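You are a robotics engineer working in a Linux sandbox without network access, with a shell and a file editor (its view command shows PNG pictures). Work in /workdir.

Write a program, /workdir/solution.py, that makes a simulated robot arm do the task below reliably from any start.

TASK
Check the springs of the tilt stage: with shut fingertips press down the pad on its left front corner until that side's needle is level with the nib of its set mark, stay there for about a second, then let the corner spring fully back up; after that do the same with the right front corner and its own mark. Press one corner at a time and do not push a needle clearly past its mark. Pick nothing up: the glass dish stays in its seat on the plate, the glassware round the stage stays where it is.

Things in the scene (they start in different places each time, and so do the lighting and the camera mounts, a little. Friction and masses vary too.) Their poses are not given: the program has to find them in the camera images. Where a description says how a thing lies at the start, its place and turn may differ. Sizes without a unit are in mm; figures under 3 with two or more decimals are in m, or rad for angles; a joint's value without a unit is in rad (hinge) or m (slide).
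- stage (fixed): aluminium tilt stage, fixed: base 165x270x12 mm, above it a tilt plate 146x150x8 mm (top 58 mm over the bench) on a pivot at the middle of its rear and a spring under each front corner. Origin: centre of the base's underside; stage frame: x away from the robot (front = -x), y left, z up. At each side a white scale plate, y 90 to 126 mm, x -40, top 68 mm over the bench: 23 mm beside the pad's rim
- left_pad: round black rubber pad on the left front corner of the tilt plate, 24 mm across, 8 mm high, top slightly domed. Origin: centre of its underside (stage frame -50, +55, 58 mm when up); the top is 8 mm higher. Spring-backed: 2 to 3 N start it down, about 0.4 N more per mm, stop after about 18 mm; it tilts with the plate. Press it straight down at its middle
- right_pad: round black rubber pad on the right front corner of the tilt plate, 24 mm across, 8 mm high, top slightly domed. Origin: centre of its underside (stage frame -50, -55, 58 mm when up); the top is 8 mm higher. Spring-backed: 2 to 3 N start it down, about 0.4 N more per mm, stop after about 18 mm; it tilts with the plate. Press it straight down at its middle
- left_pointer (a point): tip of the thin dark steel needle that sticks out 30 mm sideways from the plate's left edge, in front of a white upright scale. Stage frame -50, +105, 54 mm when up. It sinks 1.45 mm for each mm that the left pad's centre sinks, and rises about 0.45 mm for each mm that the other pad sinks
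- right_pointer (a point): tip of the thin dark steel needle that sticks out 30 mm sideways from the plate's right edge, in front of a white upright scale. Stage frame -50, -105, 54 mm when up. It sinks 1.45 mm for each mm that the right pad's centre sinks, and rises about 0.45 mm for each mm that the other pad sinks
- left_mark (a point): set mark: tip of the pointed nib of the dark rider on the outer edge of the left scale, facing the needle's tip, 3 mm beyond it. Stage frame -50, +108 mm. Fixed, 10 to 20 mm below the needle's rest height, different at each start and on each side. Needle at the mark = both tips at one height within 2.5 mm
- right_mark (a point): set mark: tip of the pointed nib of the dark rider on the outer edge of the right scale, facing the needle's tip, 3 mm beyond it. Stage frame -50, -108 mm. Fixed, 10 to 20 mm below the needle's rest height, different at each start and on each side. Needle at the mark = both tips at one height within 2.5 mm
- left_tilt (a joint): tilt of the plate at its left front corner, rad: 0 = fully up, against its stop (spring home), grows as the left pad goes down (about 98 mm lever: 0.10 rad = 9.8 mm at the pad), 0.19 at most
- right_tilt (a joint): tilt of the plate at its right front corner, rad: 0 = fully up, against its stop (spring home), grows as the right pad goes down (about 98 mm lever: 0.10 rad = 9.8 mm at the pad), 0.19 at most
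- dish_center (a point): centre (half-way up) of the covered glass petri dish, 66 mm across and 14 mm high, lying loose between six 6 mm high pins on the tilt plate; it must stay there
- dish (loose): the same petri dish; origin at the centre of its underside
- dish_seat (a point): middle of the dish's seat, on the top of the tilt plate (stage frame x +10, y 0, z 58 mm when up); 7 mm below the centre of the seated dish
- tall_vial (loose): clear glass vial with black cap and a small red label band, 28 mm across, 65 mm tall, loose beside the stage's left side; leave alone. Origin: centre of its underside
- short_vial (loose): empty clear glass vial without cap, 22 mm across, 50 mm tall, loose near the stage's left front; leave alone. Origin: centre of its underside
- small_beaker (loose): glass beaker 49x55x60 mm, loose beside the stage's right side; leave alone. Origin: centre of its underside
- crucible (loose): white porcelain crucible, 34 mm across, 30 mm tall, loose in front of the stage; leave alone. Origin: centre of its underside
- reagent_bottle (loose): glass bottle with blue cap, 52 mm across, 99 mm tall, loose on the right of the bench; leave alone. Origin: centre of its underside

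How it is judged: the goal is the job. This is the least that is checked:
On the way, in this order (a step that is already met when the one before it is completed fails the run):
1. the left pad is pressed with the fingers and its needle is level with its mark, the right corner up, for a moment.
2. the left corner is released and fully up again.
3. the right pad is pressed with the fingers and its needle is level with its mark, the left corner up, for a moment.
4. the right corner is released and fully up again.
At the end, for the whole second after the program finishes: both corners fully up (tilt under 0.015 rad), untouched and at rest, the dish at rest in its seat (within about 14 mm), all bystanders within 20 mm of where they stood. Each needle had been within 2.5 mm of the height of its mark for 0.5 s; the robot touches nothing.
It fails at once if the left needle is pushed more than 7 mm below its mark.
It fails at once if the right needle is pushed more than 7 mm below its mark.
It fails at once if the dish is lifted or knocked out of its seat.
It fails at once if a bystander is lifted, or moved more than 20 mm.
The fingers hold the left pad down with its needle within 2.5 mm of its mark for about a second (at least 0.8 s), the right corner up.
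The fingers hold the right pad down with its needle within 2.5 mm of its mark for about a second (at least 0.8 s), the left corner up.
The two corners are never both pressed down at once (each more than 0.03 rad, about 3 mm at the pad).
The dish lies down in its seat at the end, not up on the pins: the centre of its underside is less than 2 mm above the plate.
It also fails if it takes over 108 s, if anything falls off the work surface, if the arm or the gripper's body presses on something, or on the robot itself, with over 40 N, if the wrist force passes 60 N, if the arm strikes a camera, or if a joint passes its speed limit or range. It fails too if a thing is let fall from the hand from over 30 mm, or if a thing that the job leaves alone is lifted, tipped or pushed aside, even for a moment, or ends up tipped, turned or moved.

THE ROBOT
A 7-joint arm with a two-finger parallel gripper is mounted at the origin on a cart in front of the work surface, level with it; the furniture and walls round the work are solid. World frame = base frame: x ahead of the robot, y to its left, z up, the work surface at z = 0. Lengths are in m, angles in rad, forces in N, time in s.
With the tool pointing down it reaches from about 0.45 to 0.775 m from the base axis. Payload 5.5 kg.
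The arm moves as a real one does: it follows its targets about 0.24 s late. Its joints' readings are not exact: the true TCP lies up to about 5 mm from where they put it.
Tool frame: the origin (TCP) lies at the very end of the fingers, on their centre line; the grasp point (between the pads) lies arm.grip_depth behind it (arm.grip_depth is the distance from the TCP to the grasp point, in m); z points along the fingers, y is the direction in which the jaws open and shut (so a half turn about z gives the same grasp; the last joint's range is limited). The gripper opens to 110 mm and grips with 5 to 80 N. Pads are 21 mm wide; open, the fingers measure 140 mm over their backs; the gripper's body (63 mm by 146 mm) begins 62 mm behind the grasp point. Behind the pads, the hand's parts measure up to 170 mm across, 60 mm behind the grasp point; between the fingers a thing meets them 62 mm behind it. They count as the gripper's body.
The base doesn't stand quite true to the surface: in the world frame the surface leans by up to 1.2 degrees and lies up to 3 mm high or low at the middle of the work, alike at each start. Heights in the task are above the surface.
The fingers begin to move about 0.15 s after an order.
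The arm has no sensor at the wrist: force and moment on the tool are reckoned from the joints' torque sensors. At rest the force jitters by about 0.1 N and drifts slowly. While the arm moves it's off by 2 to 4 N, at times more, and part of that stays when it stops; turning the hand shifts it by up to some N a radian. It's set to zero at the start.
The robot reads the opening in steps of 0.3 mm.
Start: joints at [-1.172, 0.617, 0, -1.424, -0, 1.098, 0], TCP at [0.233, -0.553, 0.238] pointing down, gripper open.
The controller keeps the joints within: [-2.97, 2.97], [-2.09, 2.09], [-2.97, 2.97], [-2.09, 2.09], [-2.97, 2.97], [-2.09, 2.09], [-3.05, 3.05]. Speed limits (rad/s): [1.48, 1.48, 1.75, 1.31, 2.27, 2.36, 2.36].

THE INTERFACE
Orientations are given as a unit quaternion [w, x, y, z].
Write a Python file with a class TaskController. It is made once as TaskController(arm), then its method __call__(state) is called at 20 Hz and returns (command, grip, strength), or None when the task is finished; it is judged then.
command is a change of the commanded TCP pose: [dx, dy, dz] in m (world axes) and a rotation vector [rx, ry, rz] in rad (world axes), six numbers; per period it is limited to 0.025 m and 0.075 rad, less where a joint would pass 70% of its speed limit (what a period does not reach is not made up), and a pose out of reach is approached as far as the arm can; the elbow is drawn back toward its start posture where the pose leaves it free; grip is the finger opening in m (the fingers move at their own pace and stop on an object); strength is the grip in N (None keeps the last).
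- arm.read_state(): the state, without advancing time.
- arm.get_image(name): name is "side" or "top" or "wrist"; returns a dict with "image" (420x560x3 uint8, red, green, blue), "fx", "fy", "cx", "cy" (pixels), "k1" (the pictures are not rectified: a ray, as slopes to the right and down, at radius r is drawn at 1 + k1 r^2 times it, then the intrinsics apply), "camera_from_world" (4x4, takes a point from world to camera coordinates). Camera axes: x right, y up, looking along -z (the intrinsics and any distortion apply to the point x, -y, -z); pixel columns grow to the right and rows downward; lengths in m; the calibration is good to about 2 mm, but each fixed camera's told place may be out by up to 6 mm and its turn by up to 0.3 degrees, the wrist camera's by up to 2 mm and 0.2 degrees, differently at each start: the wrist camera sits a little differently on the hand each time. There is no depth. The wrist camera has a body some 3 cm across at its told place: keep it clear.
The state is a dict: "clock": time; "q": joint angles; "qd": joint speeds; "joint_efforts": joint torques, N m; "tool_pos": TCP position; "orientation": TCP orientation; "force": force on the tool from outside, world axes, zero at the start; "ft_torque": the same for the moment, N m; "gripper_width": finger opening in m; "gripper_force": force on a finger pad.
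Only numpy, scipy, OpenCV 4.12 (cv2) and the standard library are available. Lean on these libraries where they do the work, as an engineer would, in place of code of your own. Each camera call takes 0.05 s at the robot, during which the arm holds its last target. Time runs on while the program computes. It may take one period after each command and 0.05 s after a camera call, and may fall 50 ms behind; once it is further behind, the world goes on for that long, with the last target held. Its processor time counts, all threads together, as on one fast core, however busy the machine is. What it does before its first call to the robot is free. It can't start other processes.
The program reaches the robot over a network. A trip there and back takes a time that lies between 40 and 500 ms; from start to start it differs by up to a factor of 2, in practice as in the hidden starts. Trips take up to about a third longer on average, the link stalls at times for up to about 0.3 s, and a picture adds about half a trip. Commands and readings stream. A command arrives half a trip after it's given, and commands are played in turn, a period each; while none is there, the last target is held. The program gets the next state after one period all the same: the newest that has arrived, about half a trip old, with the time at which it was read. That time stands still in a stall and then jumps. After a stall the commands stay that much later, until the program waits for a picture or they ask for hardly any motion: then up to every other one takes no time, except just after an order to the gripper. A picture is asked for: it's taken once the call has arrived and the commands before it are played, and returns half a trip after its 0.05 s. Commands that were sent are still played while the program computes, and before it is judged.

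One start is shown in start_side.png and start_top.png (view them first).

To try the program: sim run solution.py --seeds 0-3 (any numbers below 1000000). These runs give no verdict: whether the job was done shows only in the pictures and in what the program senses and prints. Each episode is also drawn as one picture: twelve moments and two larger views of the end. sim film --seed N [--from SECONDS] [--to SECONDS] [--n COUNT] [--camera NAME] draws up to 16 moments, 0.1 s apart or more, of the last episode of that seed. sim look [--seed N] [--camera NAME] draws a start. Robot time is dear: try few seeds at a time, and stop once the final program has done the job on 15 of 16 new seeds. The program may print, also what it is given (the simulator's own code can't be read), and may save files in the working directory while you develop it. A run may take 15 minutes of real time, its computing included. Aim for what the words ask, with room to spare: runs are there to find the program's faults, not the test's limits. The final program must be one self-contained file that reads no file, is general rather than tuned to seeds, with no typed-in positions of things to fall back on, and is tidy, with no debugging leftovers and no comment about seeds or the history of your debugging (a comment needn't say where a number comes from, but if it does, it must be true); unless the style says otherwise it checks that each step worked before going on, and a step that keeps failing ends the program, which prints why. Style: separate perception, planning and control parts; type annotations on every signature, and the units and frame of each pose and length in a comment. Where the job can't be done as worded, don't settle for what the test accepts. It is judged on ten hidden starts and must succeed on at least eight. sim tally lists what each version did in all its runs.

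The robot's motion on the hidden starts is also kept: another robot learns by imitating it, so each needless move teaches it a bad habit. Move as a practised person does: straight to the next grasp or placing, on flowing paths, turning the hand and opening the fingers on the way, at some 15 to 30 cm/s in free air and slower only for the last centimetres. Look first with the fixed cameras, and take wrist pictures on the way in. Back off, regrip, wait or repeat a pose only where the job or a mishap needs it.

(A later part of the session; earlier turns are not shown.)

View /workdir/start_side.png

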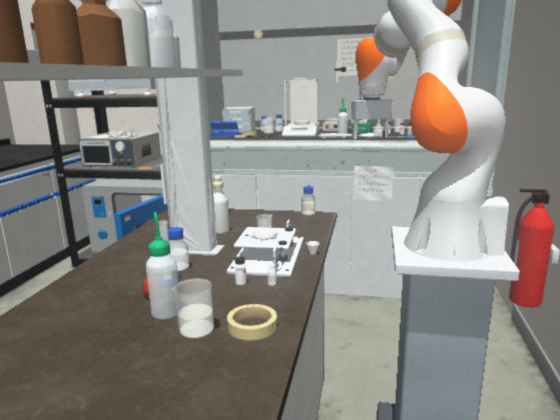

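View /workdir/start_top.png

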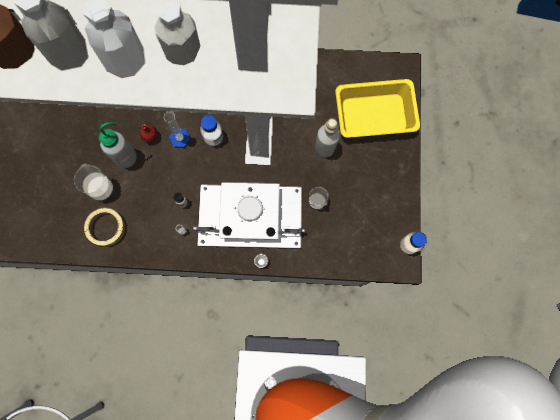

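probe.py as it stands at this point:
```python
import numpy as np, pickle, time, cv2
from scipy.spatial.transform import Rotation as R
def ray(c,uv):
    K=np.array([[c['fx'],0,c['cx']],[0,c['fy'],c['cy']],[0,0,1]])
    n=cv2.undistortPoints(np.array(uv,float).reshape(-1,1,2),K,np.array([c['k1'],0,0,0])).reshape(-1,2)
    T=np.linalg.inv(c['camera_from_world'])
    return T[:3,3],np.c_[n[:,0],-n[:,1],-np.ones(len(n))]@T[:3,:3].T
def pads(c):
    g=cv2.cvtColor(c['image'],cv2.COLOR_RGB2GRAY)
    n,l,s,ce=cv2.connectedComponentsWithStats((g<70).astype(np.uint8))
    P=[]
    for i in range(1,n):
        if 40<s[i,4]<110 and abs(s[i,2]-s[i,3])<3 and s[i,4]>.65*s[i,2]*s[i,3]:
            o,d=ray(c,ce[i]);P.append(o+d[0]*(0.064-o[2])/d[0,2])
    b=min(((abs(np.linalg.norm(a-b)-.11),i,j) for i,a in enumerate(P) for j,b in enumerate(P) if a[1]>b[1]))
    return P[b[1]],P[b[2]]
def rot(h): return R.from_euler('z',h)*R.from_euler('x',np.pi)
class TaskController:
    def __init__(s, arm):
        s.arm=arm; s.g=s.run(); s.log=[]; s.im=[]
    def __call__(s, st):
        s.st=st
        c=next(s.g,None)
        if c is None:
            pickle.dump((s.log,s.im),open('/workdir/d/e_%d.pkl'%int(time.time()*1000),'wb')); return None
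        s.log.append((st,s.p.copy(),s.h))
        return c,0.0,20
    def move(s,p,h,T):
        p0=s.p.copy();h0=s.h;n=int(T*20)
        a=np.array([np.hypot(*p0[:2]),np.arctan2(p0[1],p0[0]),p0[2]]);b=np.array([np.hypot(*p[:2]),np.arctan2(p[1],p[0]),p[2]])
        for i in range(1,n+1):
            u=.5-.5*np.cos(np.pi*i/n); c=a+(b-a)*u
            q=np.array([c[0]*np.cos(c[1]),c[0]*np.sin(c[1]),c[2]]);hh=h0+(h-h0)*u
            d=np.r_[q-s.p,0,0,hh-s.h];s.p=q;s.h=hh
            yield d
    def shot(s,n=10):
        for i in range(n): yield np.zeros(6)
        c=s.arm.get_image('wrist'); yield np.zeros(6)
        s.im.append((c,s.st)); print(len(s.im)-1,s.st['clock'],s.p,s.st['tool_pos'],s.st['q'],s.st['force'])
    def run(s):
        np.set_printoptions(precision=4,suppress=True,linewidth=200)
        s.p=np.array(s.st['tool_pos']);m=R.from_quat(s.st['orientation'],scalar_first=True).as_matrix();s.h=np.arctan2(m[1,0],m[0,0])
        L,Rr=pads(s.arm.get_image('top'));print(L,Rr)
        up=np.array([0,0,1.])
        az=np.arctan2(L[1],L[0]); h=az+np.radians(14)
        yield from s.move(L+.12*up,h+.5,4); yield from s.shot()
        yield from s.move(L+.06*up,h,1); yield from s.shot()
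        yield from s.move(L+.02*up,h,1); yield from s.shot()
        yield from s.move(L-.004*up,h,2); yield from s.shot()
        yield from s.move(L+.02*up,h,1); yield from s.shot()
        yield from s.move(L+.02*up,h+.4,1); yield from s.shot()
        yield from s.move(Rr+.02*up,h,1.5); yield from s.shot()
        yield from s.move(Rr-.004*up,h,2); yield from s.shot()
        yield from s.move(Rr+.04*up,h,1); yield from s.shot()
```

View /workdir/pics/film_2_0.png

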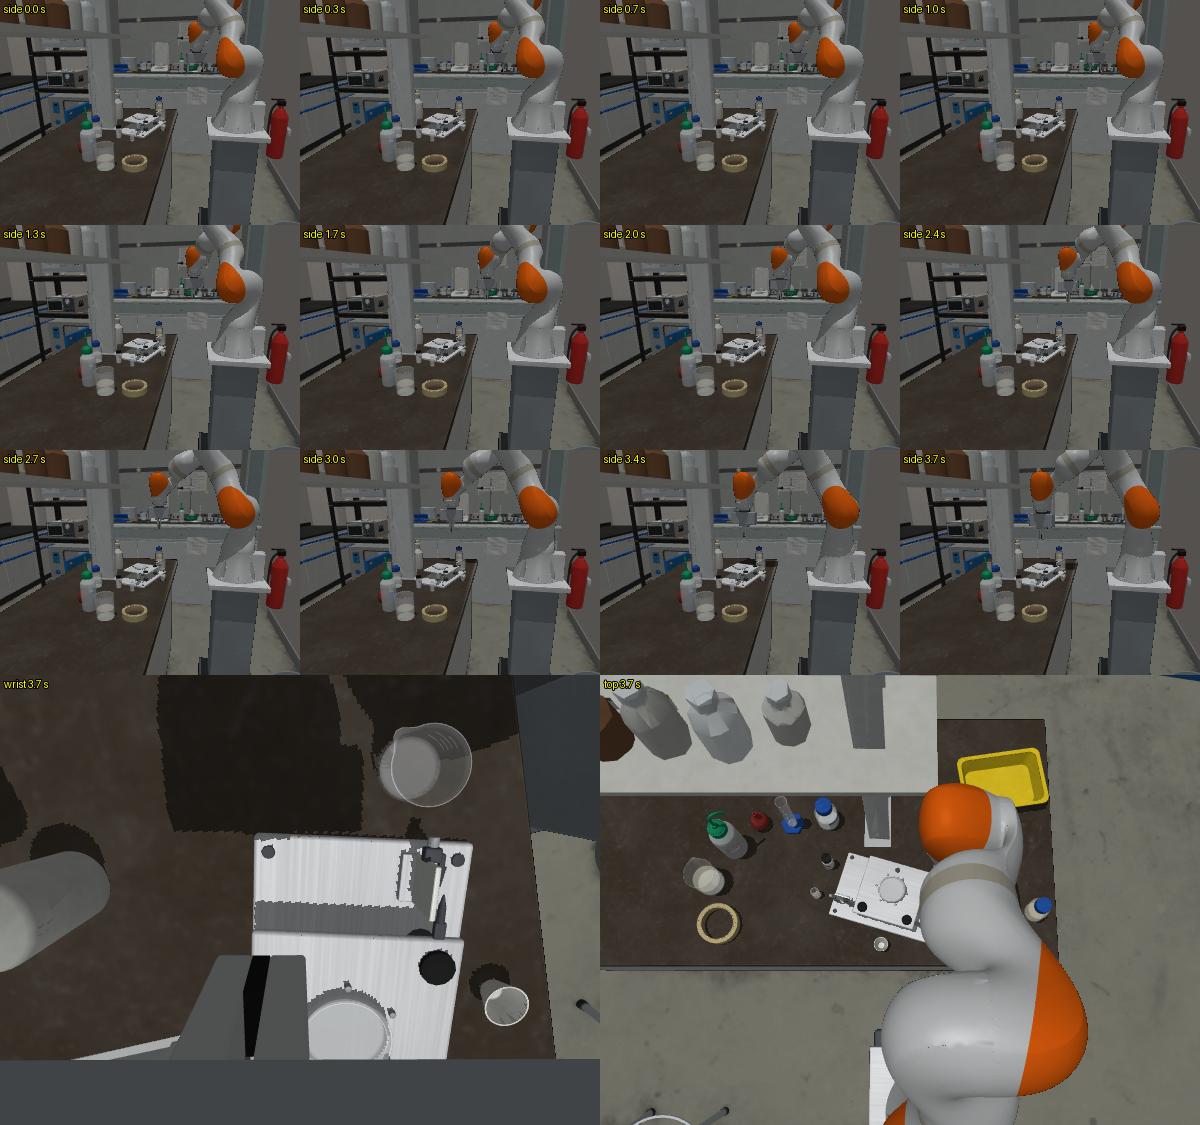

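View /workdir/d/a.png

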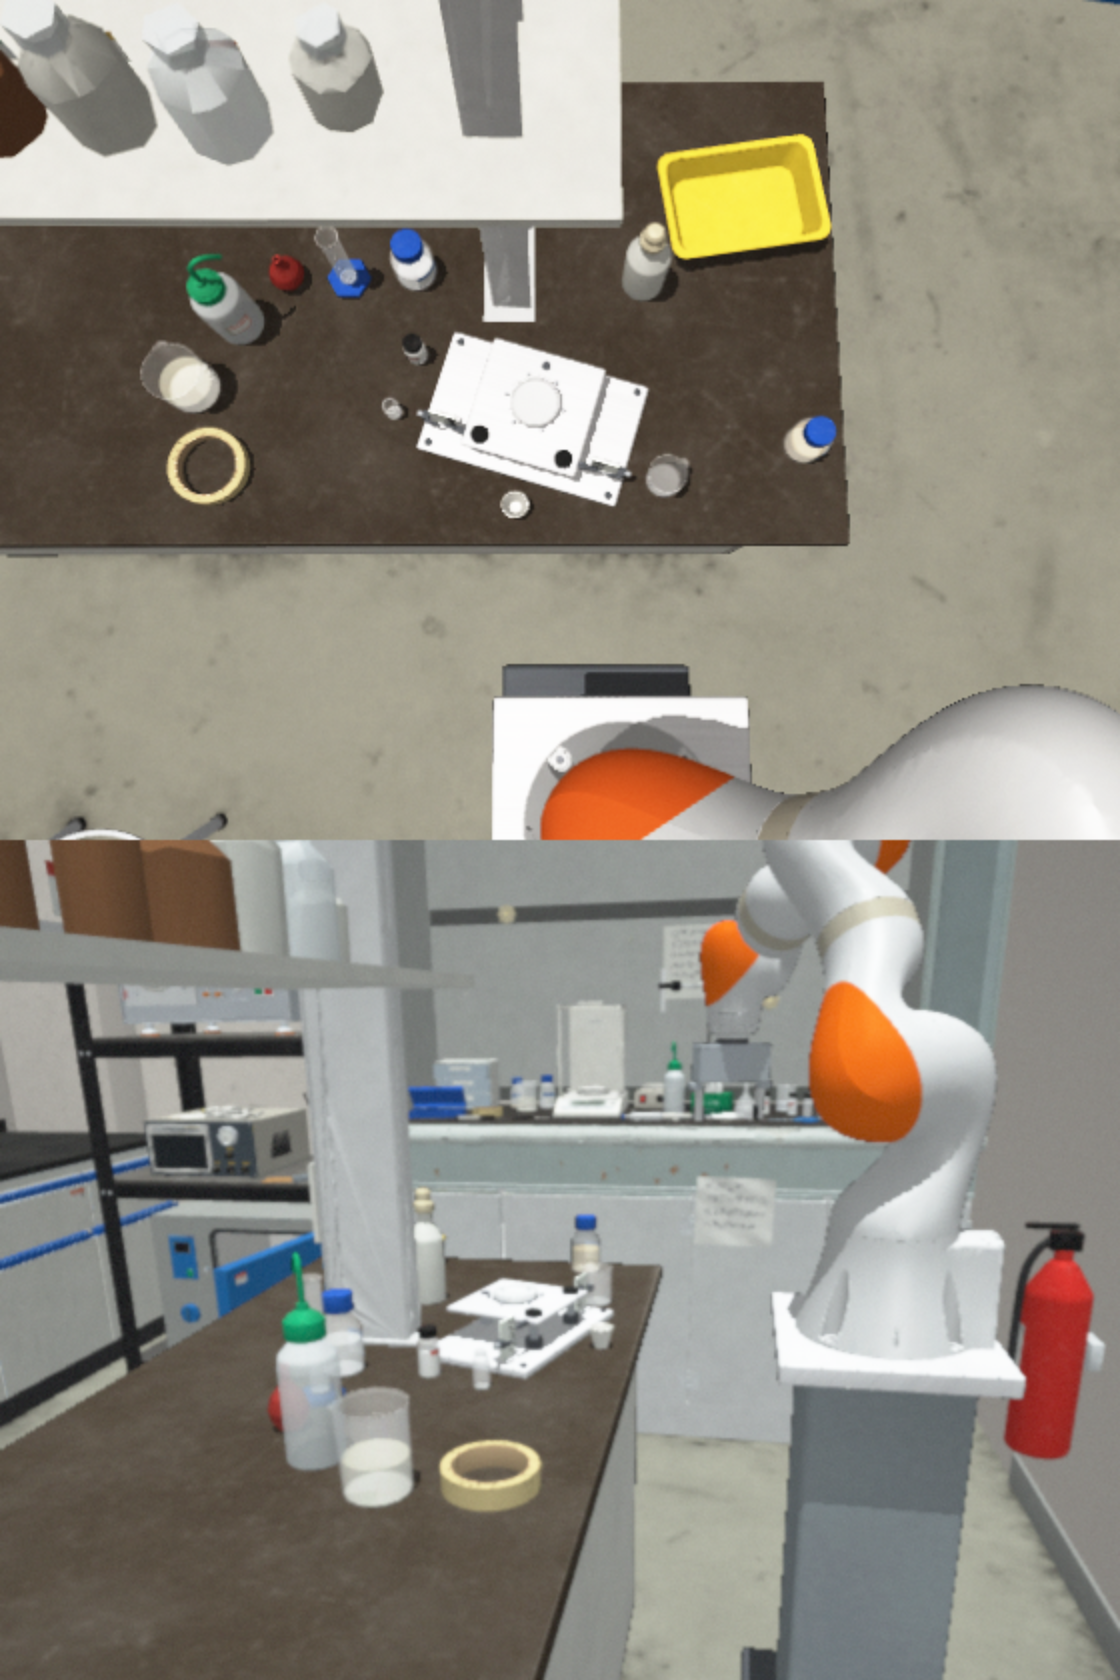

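```bash
cd /workdir; cat > t.py <<'E'
import pickle,glob,numpy as np
from probe import ray
d=pickle.load(open(glob.glob('d/p_*')[0],'rb'))
def tri(a,b):
    o1,d1=ray(d['top'],a);o2,d2=ray(d['side'],b)
    t=np.linalg.lstsq(np.c_[d1[0],-d2[0]],o2-o1,rcond=None)[0];print(o1+t[0]*d1[0],o2+t[1]*d2[0])
tri((311,109),(236,69))
tri((327,117),(212,176))
tri((410,215),(293,189))
for uv in [(243,160),(267,160),(424,272),(5,272)]:
    o,r=ray(d['top'],uv);print(o-r[0]*o[2]/r[0,2])
E
python3 t.py
```

```text
[0.59611939 0.02642992 0.48326429] [0.59122628 0.02497571 0.4814248 ]
[ 0.70307656 -0.03796922  0.16508226] [ 0.69685457 -0.03969682  0.16289504]
[ 0.47702538 -0.24686287  0.08509227] [ 0.47107734 -0.24760965  0.08421384]
[0.64476295 0.17265705 0.        ]
[0.64461763 0.10791932 0.        ]
[ 0.3424648  -0.29785668  0.        ]
[0.34796771 0.77792518 0.        ]
```

```bash
cd /workdir; python3 - <<'E'
s=open('probe.py').read()
s=s.replace("c=a+(b-a)*u\n","c=a+(b-a)*u\n            if T>3: c[0]=(1-u)**3*a[0]+3*u*(1-u)**2*.43+3*u*u*(1-u)*.44+u**3*b[0]\n")
s=s.replace("L+.12*up,h+.5,4","L+.09*up,h+.2,4").replace("L+.06*up","L+.05*up")
open('probe.py','w').write(s)
E
sim run probe.py --seeds 0; python3 -c "
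import pickle,glob,cv2,numpy as np
l,im=pickle.load(open(sorted(glob.glob('d/e_*'))[-1],'rb'))
I=[c['image'] for c,s in im]
cv2.imwrite('d/a.png',np.vstack([np.hstack(I[i:i+3]) for i in (0,3,6)])[:,:,::-1])
"
```

View /workdir/d/a.png

```text
seed 0: ran (26.55 s)
  peaks (forces smoothed over 0.04 s; joint_speed as a share of its limit): {'wrist_N': 5.7, 'joint_speed': 0.45}
  printed:
    [0.4785 0.1768 0.064 ] [0.4469 0.0715 0.064 ]
    0 5.4667 [0.4785 0.1768 0.154 ] [0.4785 0.1768 0.154 ] [ 0.3745  0.5605 -0.0263 -1.7798  0.0185  0.803   2.6826] [ 3.6295 -5.3734 -0.9547]
    1 7.575 [0.4785 0.1768 0.114 ] [0.4785 0.1768 0.114 ] [ 0.3981  0.6319 -0.0575 -1.7937  0.0509  0.719   2.8565] [ 3.9377 -4.8692 -0.7316]
    2 9.6833 [0.4785 0.1768 0.084 ] [0.4785 0.1768 0.084 ] [ 0.389   0.6884 -0.0456 -1.7978  0.0467  0.658   2.86  ] [ 3.7253 -6.7311  0.1944]
    3 12.8333 [0.4785 0.1768 0.06  ] [0.4785 0.177  0.0601] [ 0.3801  0.7353 -0.0337 -1.7971  0.039   0.6114  2.8663] [ 3.0096 -3.9856  2.7018]
    4 14.8667 [0.4785 0.1768 0.084 ] [0.4785 0.1768 0.084 ] [ 0.3786  0.6881 -0.032  -1.7978  0.0327  0.6577  2.8713] [ 3.7919 -5.7834 -0.8829]
    5 16.9917 [0.4785 0.1768 0.084 ] [0.4785 0.1768 0.084 ] [ 0.3152  0.6884  0.0515 -1.7981 -0.0551  0.6578  2.542 ] [ 3.5746 -2.7048 -1.1029]
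    6 19.5917 [0.4469 0.0715 0.084 ] [0.4469 0.0715 0.084 ] [ 0.1962  0.6056 -0.0455 -1.9718  0.047   0.5665  2.6623] [ 5.9127 -6.2028 -1.3819]
    7 22.8167 [0.4469 0.0715 0.06  ] [0.4466 0.0715 0.06  ] [ 0.1846  0.6586 -0.0313 -1.9713  0.0376  0.5144  2.6704] [ 1.6882 -5.6792  3.8546]
    8 24.925 [0.4469 0.0715 0.104 ] [0.4469 0.0715 0.104 ] [ 0.1854  0.5623 -0.0322 -1.9696  0.0287  0.6115  2.6779] [ 5.1618 -6.6347 -0.8671]
seed 0 drawn, picture: /workdir/pics/film_3_0.png
1 run
```

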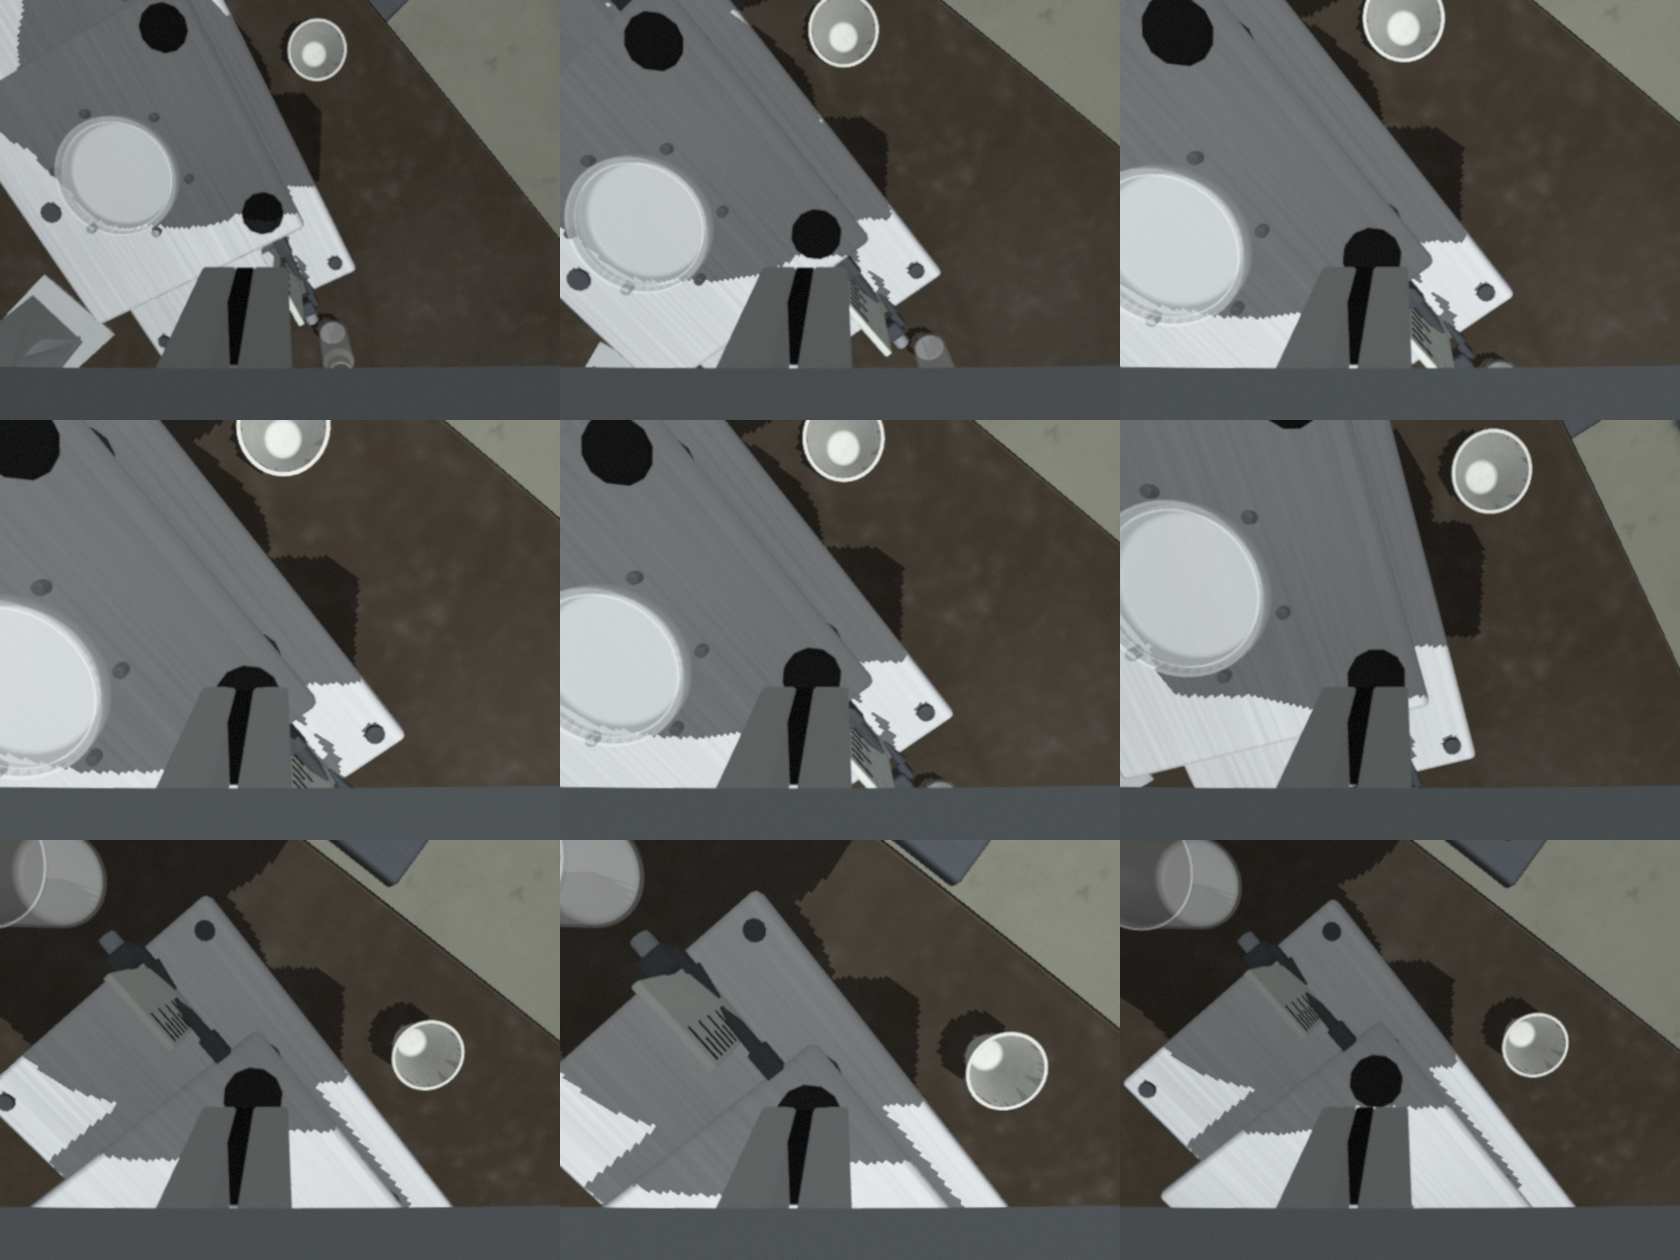

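```bash
cd /workdir; python3 -c "
import pickle,glob,cv2,numpy as np
l,im=pickle.load(open(sorted(glob.glob('d/e_*'))[-1],'rb'))
I=[c['image'] for c,s in im]
z=lambda a:cv2.resize(np.clip(a*1.8,0,255).astype(np.uint8),None,fx=5,fy=5,interpolation=cv2.INTER_CUBIC)
cv2.imwrite('d/a.png',np.hstack([z(I[6][80:240,85:245]),z(I[7][85:245,65:225])])[:,:,::-1])
for s,p,h in l[150:260:3]: print(round(s['clock'],2),p[2].round(4),np.round(s['tool_pos'][2],4),np.round(s['force'],1))
"; for i in 3 4 5 6 7 8 9 10 11 12 13 14; do sim look --seed $i --camera top >/dev/null; done; python3 -c "
import cv2,numpy as np
I=[cv2.imread('pics/look_%d.png'%i)[60:320,120:460] for i in range(3,15)]
cv2.imwrite('d/b.png',np.vstack([np.hstack(I[i:i+4]) for i in (0,4,8)]))"
```

View /workdir/d/a.png

View /workdir/d/b.png

```text
8.96 0.084 0.0874 [ 4.  -6.1 -0.3]
9.68 0.084 0.084 [ 3.7 -6.7  0.2]
9.87 0.0834 0.084 [ 3.8 -6.8  0.1]
10.02 0.0822 0.084 [ 3.7 -6.9  0.2]
10.13 0.0805 0.084 [ 3.8 -6.9  0.1]
10.32 0.0783 0.0839 [ 3.8 -7.   0.3]
10.47 0.0757 0.0834 [ 4.  -6.6  0.2]
10.62 0.0729 0.0823 [ 3.9 -6.6  0.4]
10.78 0.0701 0.0807 [ 3.8 -6.5  0.8]
10.92 0.0674 0.0787 [ 4.  -6.   0.7]
11.06 0.0649 0.0764 [ 4.3 -6.3  0.2]
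11.21 0.0629 0.0738 [ 3.7 -6.4 -0.7]
11.37 0.0613 0.0709 [ 2.8 -6.5 -0.9]
11.51 0.0603 0.0683 [ 3.3 -6.1 -1.4]
11.68 0.06 0.0655 [ 3.6 -6.1 -0.9]
11.79 0.06 0.0639 [ 4.2 -5.9 -0.5]
11.97 0.06 0.0619 [ 3.5 -4.5  2.3]
12.12 0.06 0.0608 [ 3.1 -4.2  2.6]
12.83 0.0601 0.0601 [ 3.  -4.   2.7]
12.98 0.0623 0.0601 [ 3.  -4.   2.8]
13.12 0.0666 0.0601 [ 3.  -4.   2.9]
13.27 0.072 0.0601 [ 3.  -4.1  2.7]
13.43 0.0774 0.0607 [ 2.8 -4.1  2.1]
13.57 0.0817 0.0627 [ 3.9 -5.6  0.9]
13.72 0.0839 0.0664 [ 4.9 -6.1 -2.1]
13.88 0.084 0.0713 [ 4.6 -5.2 -0.8]
14.01 0.084 0.0756 [ 4.1 -5.1 -0.9]
14.18 0.084 0.0805 [ 4.  -5.3 -0.4]
14.33 0.084 0.0828 [ 3.6 -5.4 -0.7]
14.99 0.084 0.084 [ 3.9 -5.8 -0.9]
15.11 0.084 0.084 [ 3.8 -5.8 -0.9]
15.27 0.084 0.084 [ 3.8 -5.8 -0.9]
15.43 0.084 0.084 [ 3.8 -6.  -1.2]
15.58 0.084 0.084 [ 4.2 -6.3 -1.3]
15.72 0.084 0.084 [ 6.  -4.8 -1.2]
15.86 0.084 0.084 [ 3.9 -4.3 -1.3]
16.04 0.084 0.084 [ 4.5 -3.5 -1.2]
```

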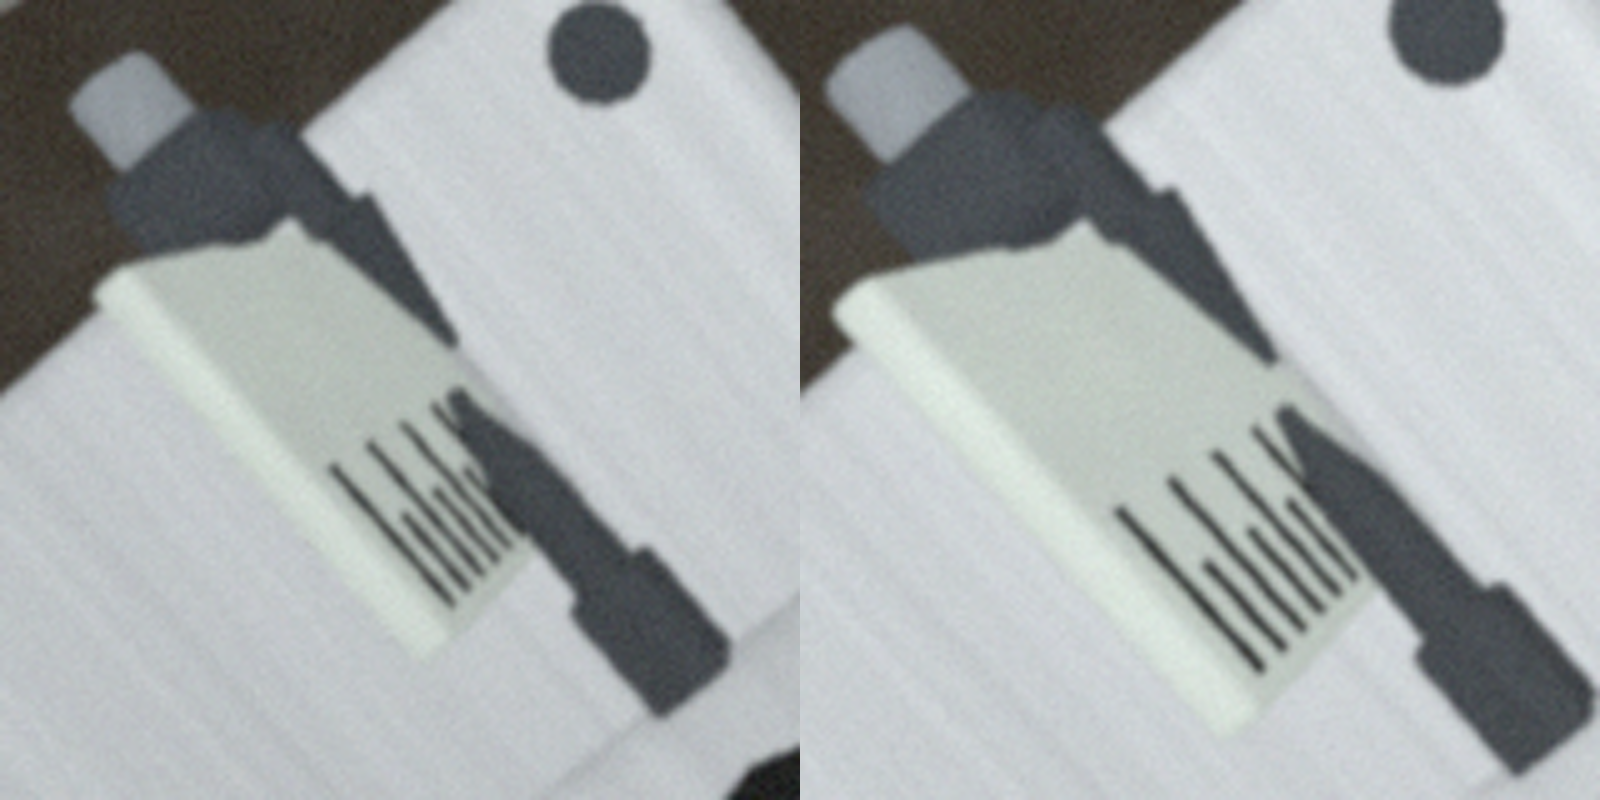

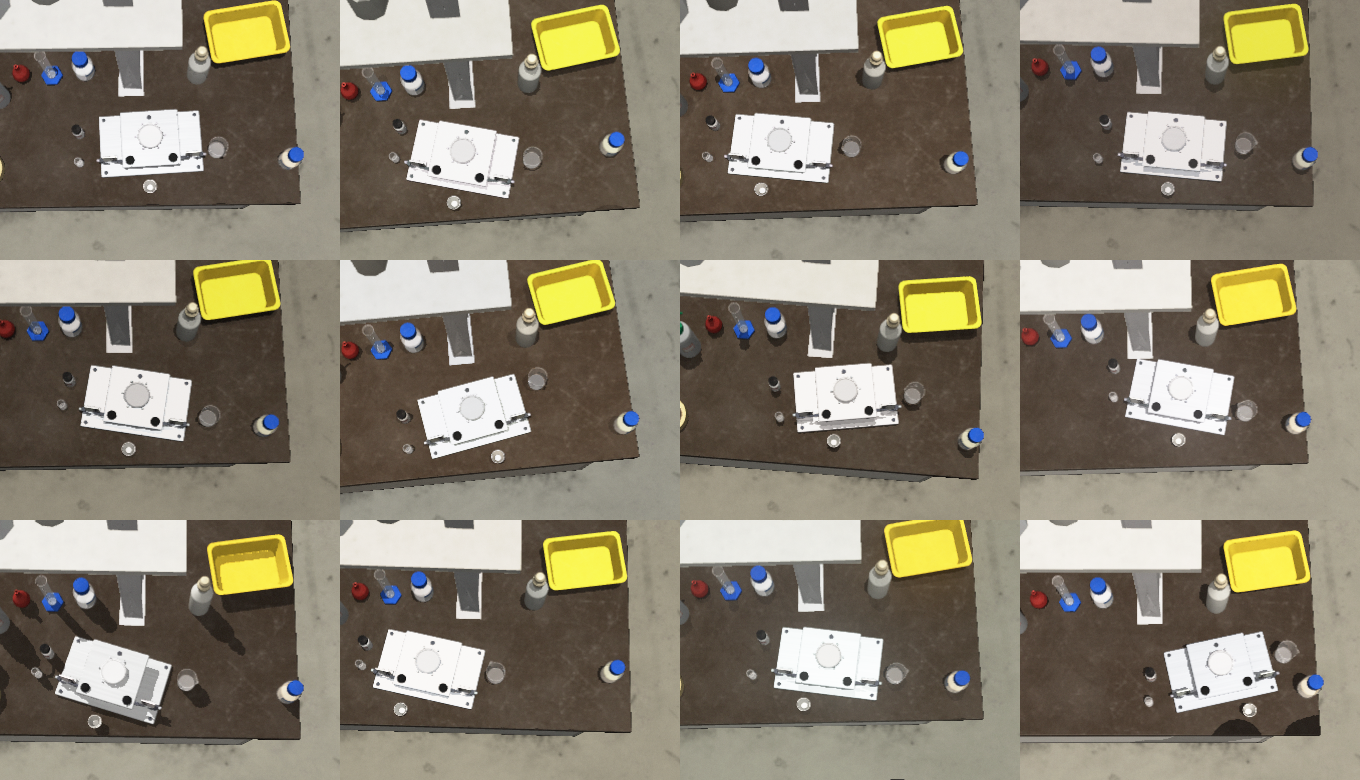

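```bash
cd /workdir; python3 - <<'E'
s=open('probe.py').read()
s=s[:s.index("        up=np.array")]
s+='''        up=np.array([0,0,1.])
        ey=(L-Rr)/np.linalg.norm(L-Rr); ex=np.cross(ey,up); yaw=np.arctan2(ex[1],ex[0])
        hs=max(yaw,np.arctan2(L[1],L[0])+np.radians(11)); hl=min(yaw,np.arctan2(Rr[1],Rr[0])-np.radians(11))
        h=hs if hs-yaw<=yaw-hl else hl+2*np.pi
        print('yaw',np.degrees([yaw,h]))
        yield from s.move((L+Rr)/2-.02*ex+.07*up,h,4.6); yield from s.shot(0); yield from s.shot(10)
        c=s.im[-1][0]; g=cv2.cvtColor(c['image'],cv2.COLOR_RGB2GRAY)
        n,l,t,ce=cv2.connectedComponentsWithStats(cv2.morphologyEx((g<45).astype(np.uint8),cv2.MORPH_OPEN,np.ones((7,7))))
        D=[]
        for P in (L,Rr):
            best=[]
            for i in range(1,n):
                if 1000<t[i,4]<3000:
                    o,d=ray(c,ce[i]);d=-d[0]/d[0,2];best.append((np.linalg.norm(o+d*(o[2]-.062)-P),d))
            e,d=min(best,key=lambda a:a[0]);D.append(d);print(e)
            if e>.025: return
        k=.11/np.linalg.norm(D[0]-D[1]);L,Rr=o+k*D[0]+.004*up,o+k*D[1]+.004*up;print(L,Rr)
        for P in (L,Rr):
            yield from s.move(P+.02*up,h,1); yield from s.move(P-.003*up,h,.8); yield from s.shot()
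            yield from s.move(P-.008*up,h,.5); yield from s.shot()
            yield from s.move(P+.02*up,h,.6)
        for i in range(10): yield np.zeros(6)
'''
s=s.replace("L,Rr=pads(s.arm.get_image('top'))","s.im.append((s.arm.get_image('top'),s.st));L,Rr=pads(s.im[0][0])")
open('probe.py','w').write(s)
E
rm d/e_*; for i in 0 11 14; do sim run probe.py --seeds $i; mv d/e_* d/s$i.pkl; done; python3 -c "
import pickle,glob,cv2,numpy as np
R=[]
for i in (0,11,14):
  l,im=pickle.load(open('d/s%d.pkl'%i,'rb'))
  R.append(np.hstack([im[k][0]['image'] for k in (2,4,6)]))
cv2.imwrite('d/a.png',np.vstack(R)[:,:,::-1])
"
```

View /workdir/d/a.png

```text
seed 0: ran (18.96 s)
  peaks (forces smoothed over 0.04 s; joint_speed as a share of its limit): {'wrist_N': 7.31, 'joint_speed': 0.3}
  printed:
    [0.4785 0.1768 0.064 ] [0.4469 0.0715 0.064 ]
    yaw [-16.7412 343.2588]
    1 5.5833 [0.4436 0.1299 0.134 ] [0.4437 0.1293 0.1341] [-0.1866  0.5925  0.5938 -1.9334 -0.4704  0.7577 -2.1667] [  2.1083 -11.9417  -0.7589]
    2 6.6583 [0.4436 0.1299 0.134 ] [0.4435 0.1299 0.134 ] [-0.1503  0.5806  0.5479 -1.9332 -0.4325  0.7472 -2.201 ] [  2.3307 -11.7584  -0.9291]
    0.006920169878686794
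    0.006949630146235922
    [0.4738 0.1727 0.065 ] [0.4415 0.0676 0.065 ]
    3 9.5667 [0.4738 0.1727 0.062 ] [0.4738 0.1729 0.0621] [ 0.1784  0.7355  0.223  -1.8158 -0.2565  0.6197 -2.2941] [ -0.0128 -10.1501   3.528 ]
    4 11.175 [0.4738 0.1727 0.057 ] [0.4737 0.173  0.0571] [ 0.2275  0.7394  0.1588 -1.8153 -0.1869  0.6028 -2.3497] [-1.1022 -8.0377  5.4812]
    5 14.6417 [0.4415 0.0676 0.062 ] [0.4413 0.0675 0.062 ] [ 0.0791  0.6482  0.0885 -1.9888 -0.1081  0.5108 -2.6053] [ -1.2735 -11.0578   3.6636]
    6 16.2083 [0.4415 0.0676 0.057 ] [0.4411 0.0675 0.057 ] [ 0.0916  0.6591  0.0731 -1.9884 -0.0923  0.4997 -2.6188] [ -2.996  -12.2999   4.7185]
seed 0 drawn, picture: /workdir/pics/film_4_0.png
1 run
seed 11: ran (19.75 s)
  peaks (forces smoothed over 0.04 s; joint_speed as a share of its limit): {'wrist_N': 7.79, 'joint_speed': 0.28}
  printed:
    [0.4468 0.2523 0.064 ] [0.4164 0.1472 0.064 ]
    yaw [-16.1214 343.8786]
    1 5.7417 [0.4124 0.2053 0.134 ] [0.4126 0.2047 0.1341] [-0.0004  0.5861  0.5804 -1.938  -0.4583  0.752  -2.0108] [-0.3001  1.4114  0.9578]
    2 6.925 [0.4124 0.2053 0.134 ] [0.4124 0.2053 0.134 ] [ 0.047   0.5709  0.5201 -1.9379 -0.4085  0.739  -2.0542] [-0.1612  1.2483  1.0846]
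    0.009094163386625024
    0.007780182902407084
    [0.4563 0.2494 0.0635] [0.4245 0.1442 0.0635]
    3 9.9083 [0.4563 0.2494 0.0605] [0.4563 0.2496 0.0606] [ 0.3414  0.7593  0.2109 -1.7665 -0.2408  0.6421 -2.1706] [-3.8316  4.2086  5.5519]
    4 11.6167 [0.4563 0.2494 0.0555] [0.4562 0.2498 0.0556] [ 0.3899  0.7631  0.1464 -1.7659 -0.1705  0.6258 -2.2257] [-4.2326  4.652   6.8031]
    5 15.2083 [0.4245 0.1442 0.0605] [0.4243 0.1441 0.0605] [ 0.2604  0.6533  0.0813 -1.9839 -0.0995  0.51   -2.4482] [-3.9606  1.8887  6.8272]
    6 16.925 [0.4245 0.1442 0.0555] [0.4241 0.144  0.0555] [ 0.2686  0.6644  0.0713 -1.9834 -0.0901  0.4991 -2.4562] [-5.4336  1.2187  7.6311]
seed 11 drawn, picture: /workdir/pics/film_5_11.png
1 run
seed 14: ran (8.79 s)
  peaks (forces smoothed over 0.04 s; joint_speed as a share of its limit): {'wrist_N': 0.43, 'joint_speed': 0.39}
  printed:
    [0.4451 0.0066 0.064 ] [ 0.4694 -0.1004  0.064 ]
    yaw [12.7985 12.7985]
    1 5.8583 [ 0.4377 -0.0513  0.134 ] [ 0.4377 -0.0517  0.1341] [ 0.0282  0.487  -0.1762 -1.9956  0.1314  0.6712  2.6856] [ 0.6292 -0.5501 -2.2822]
    2 7.075 [ 0.4377 -0.0513  0.134 ] [ 0.4377 -0.0513  0.134 ] [ 0.0199  0.4864 -0.1653 -1.9956  0.1232  0.6704  2.6948] [ 0.5202 -0.8462 -1.8648]
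    0.009527442923821275
    0.04945283003699261
seed 14 drawn, picture: /workdir/pics/film_6_14.png
1 run
Traceback (most recent call last):
  File "<string>", line 6, in <module>
    R.append(np.hstack([im[k][0]['image'] for k in (2,4,6)]))
                        ~~^^^
IndexError: list index out of range
```

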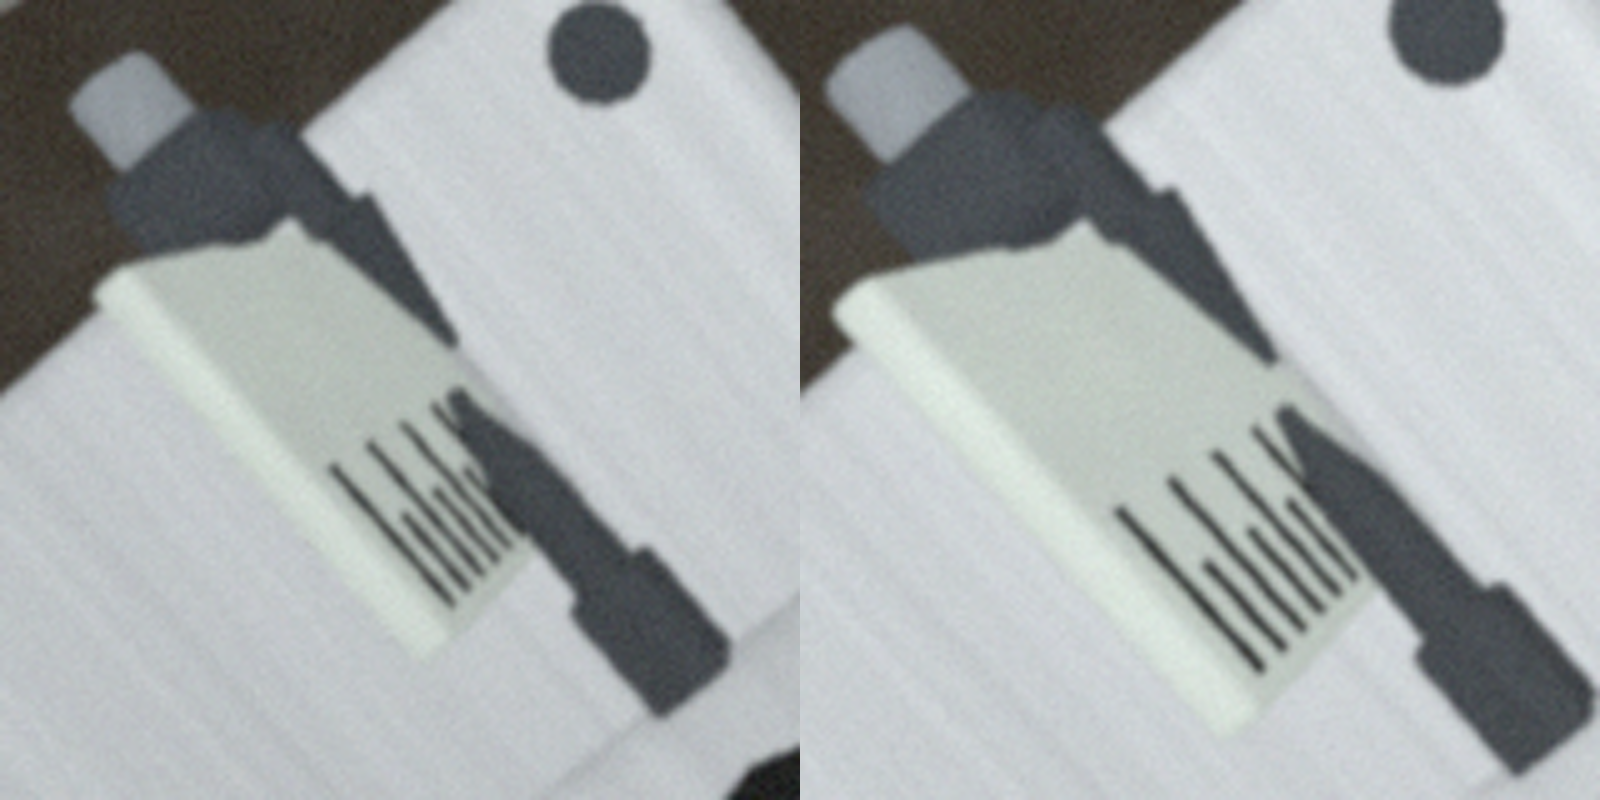

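```bash
cd /workdir; python3 -c "
import pickle,glob,cv2,numpy as np
R=[]
for i in (0,11,14):
  l,im=pickle.load(open('d/s%d.pkl'%i,'rb'))
  R.append(np.hstack([im[k][0]['image'] for k in ((2,4,6) if i<14 else (0,1,2))]))
cv2.imwrite('d/a.png',np.vstack(R)[:,:,::-1])
"
```

View /workdir/d/a.png

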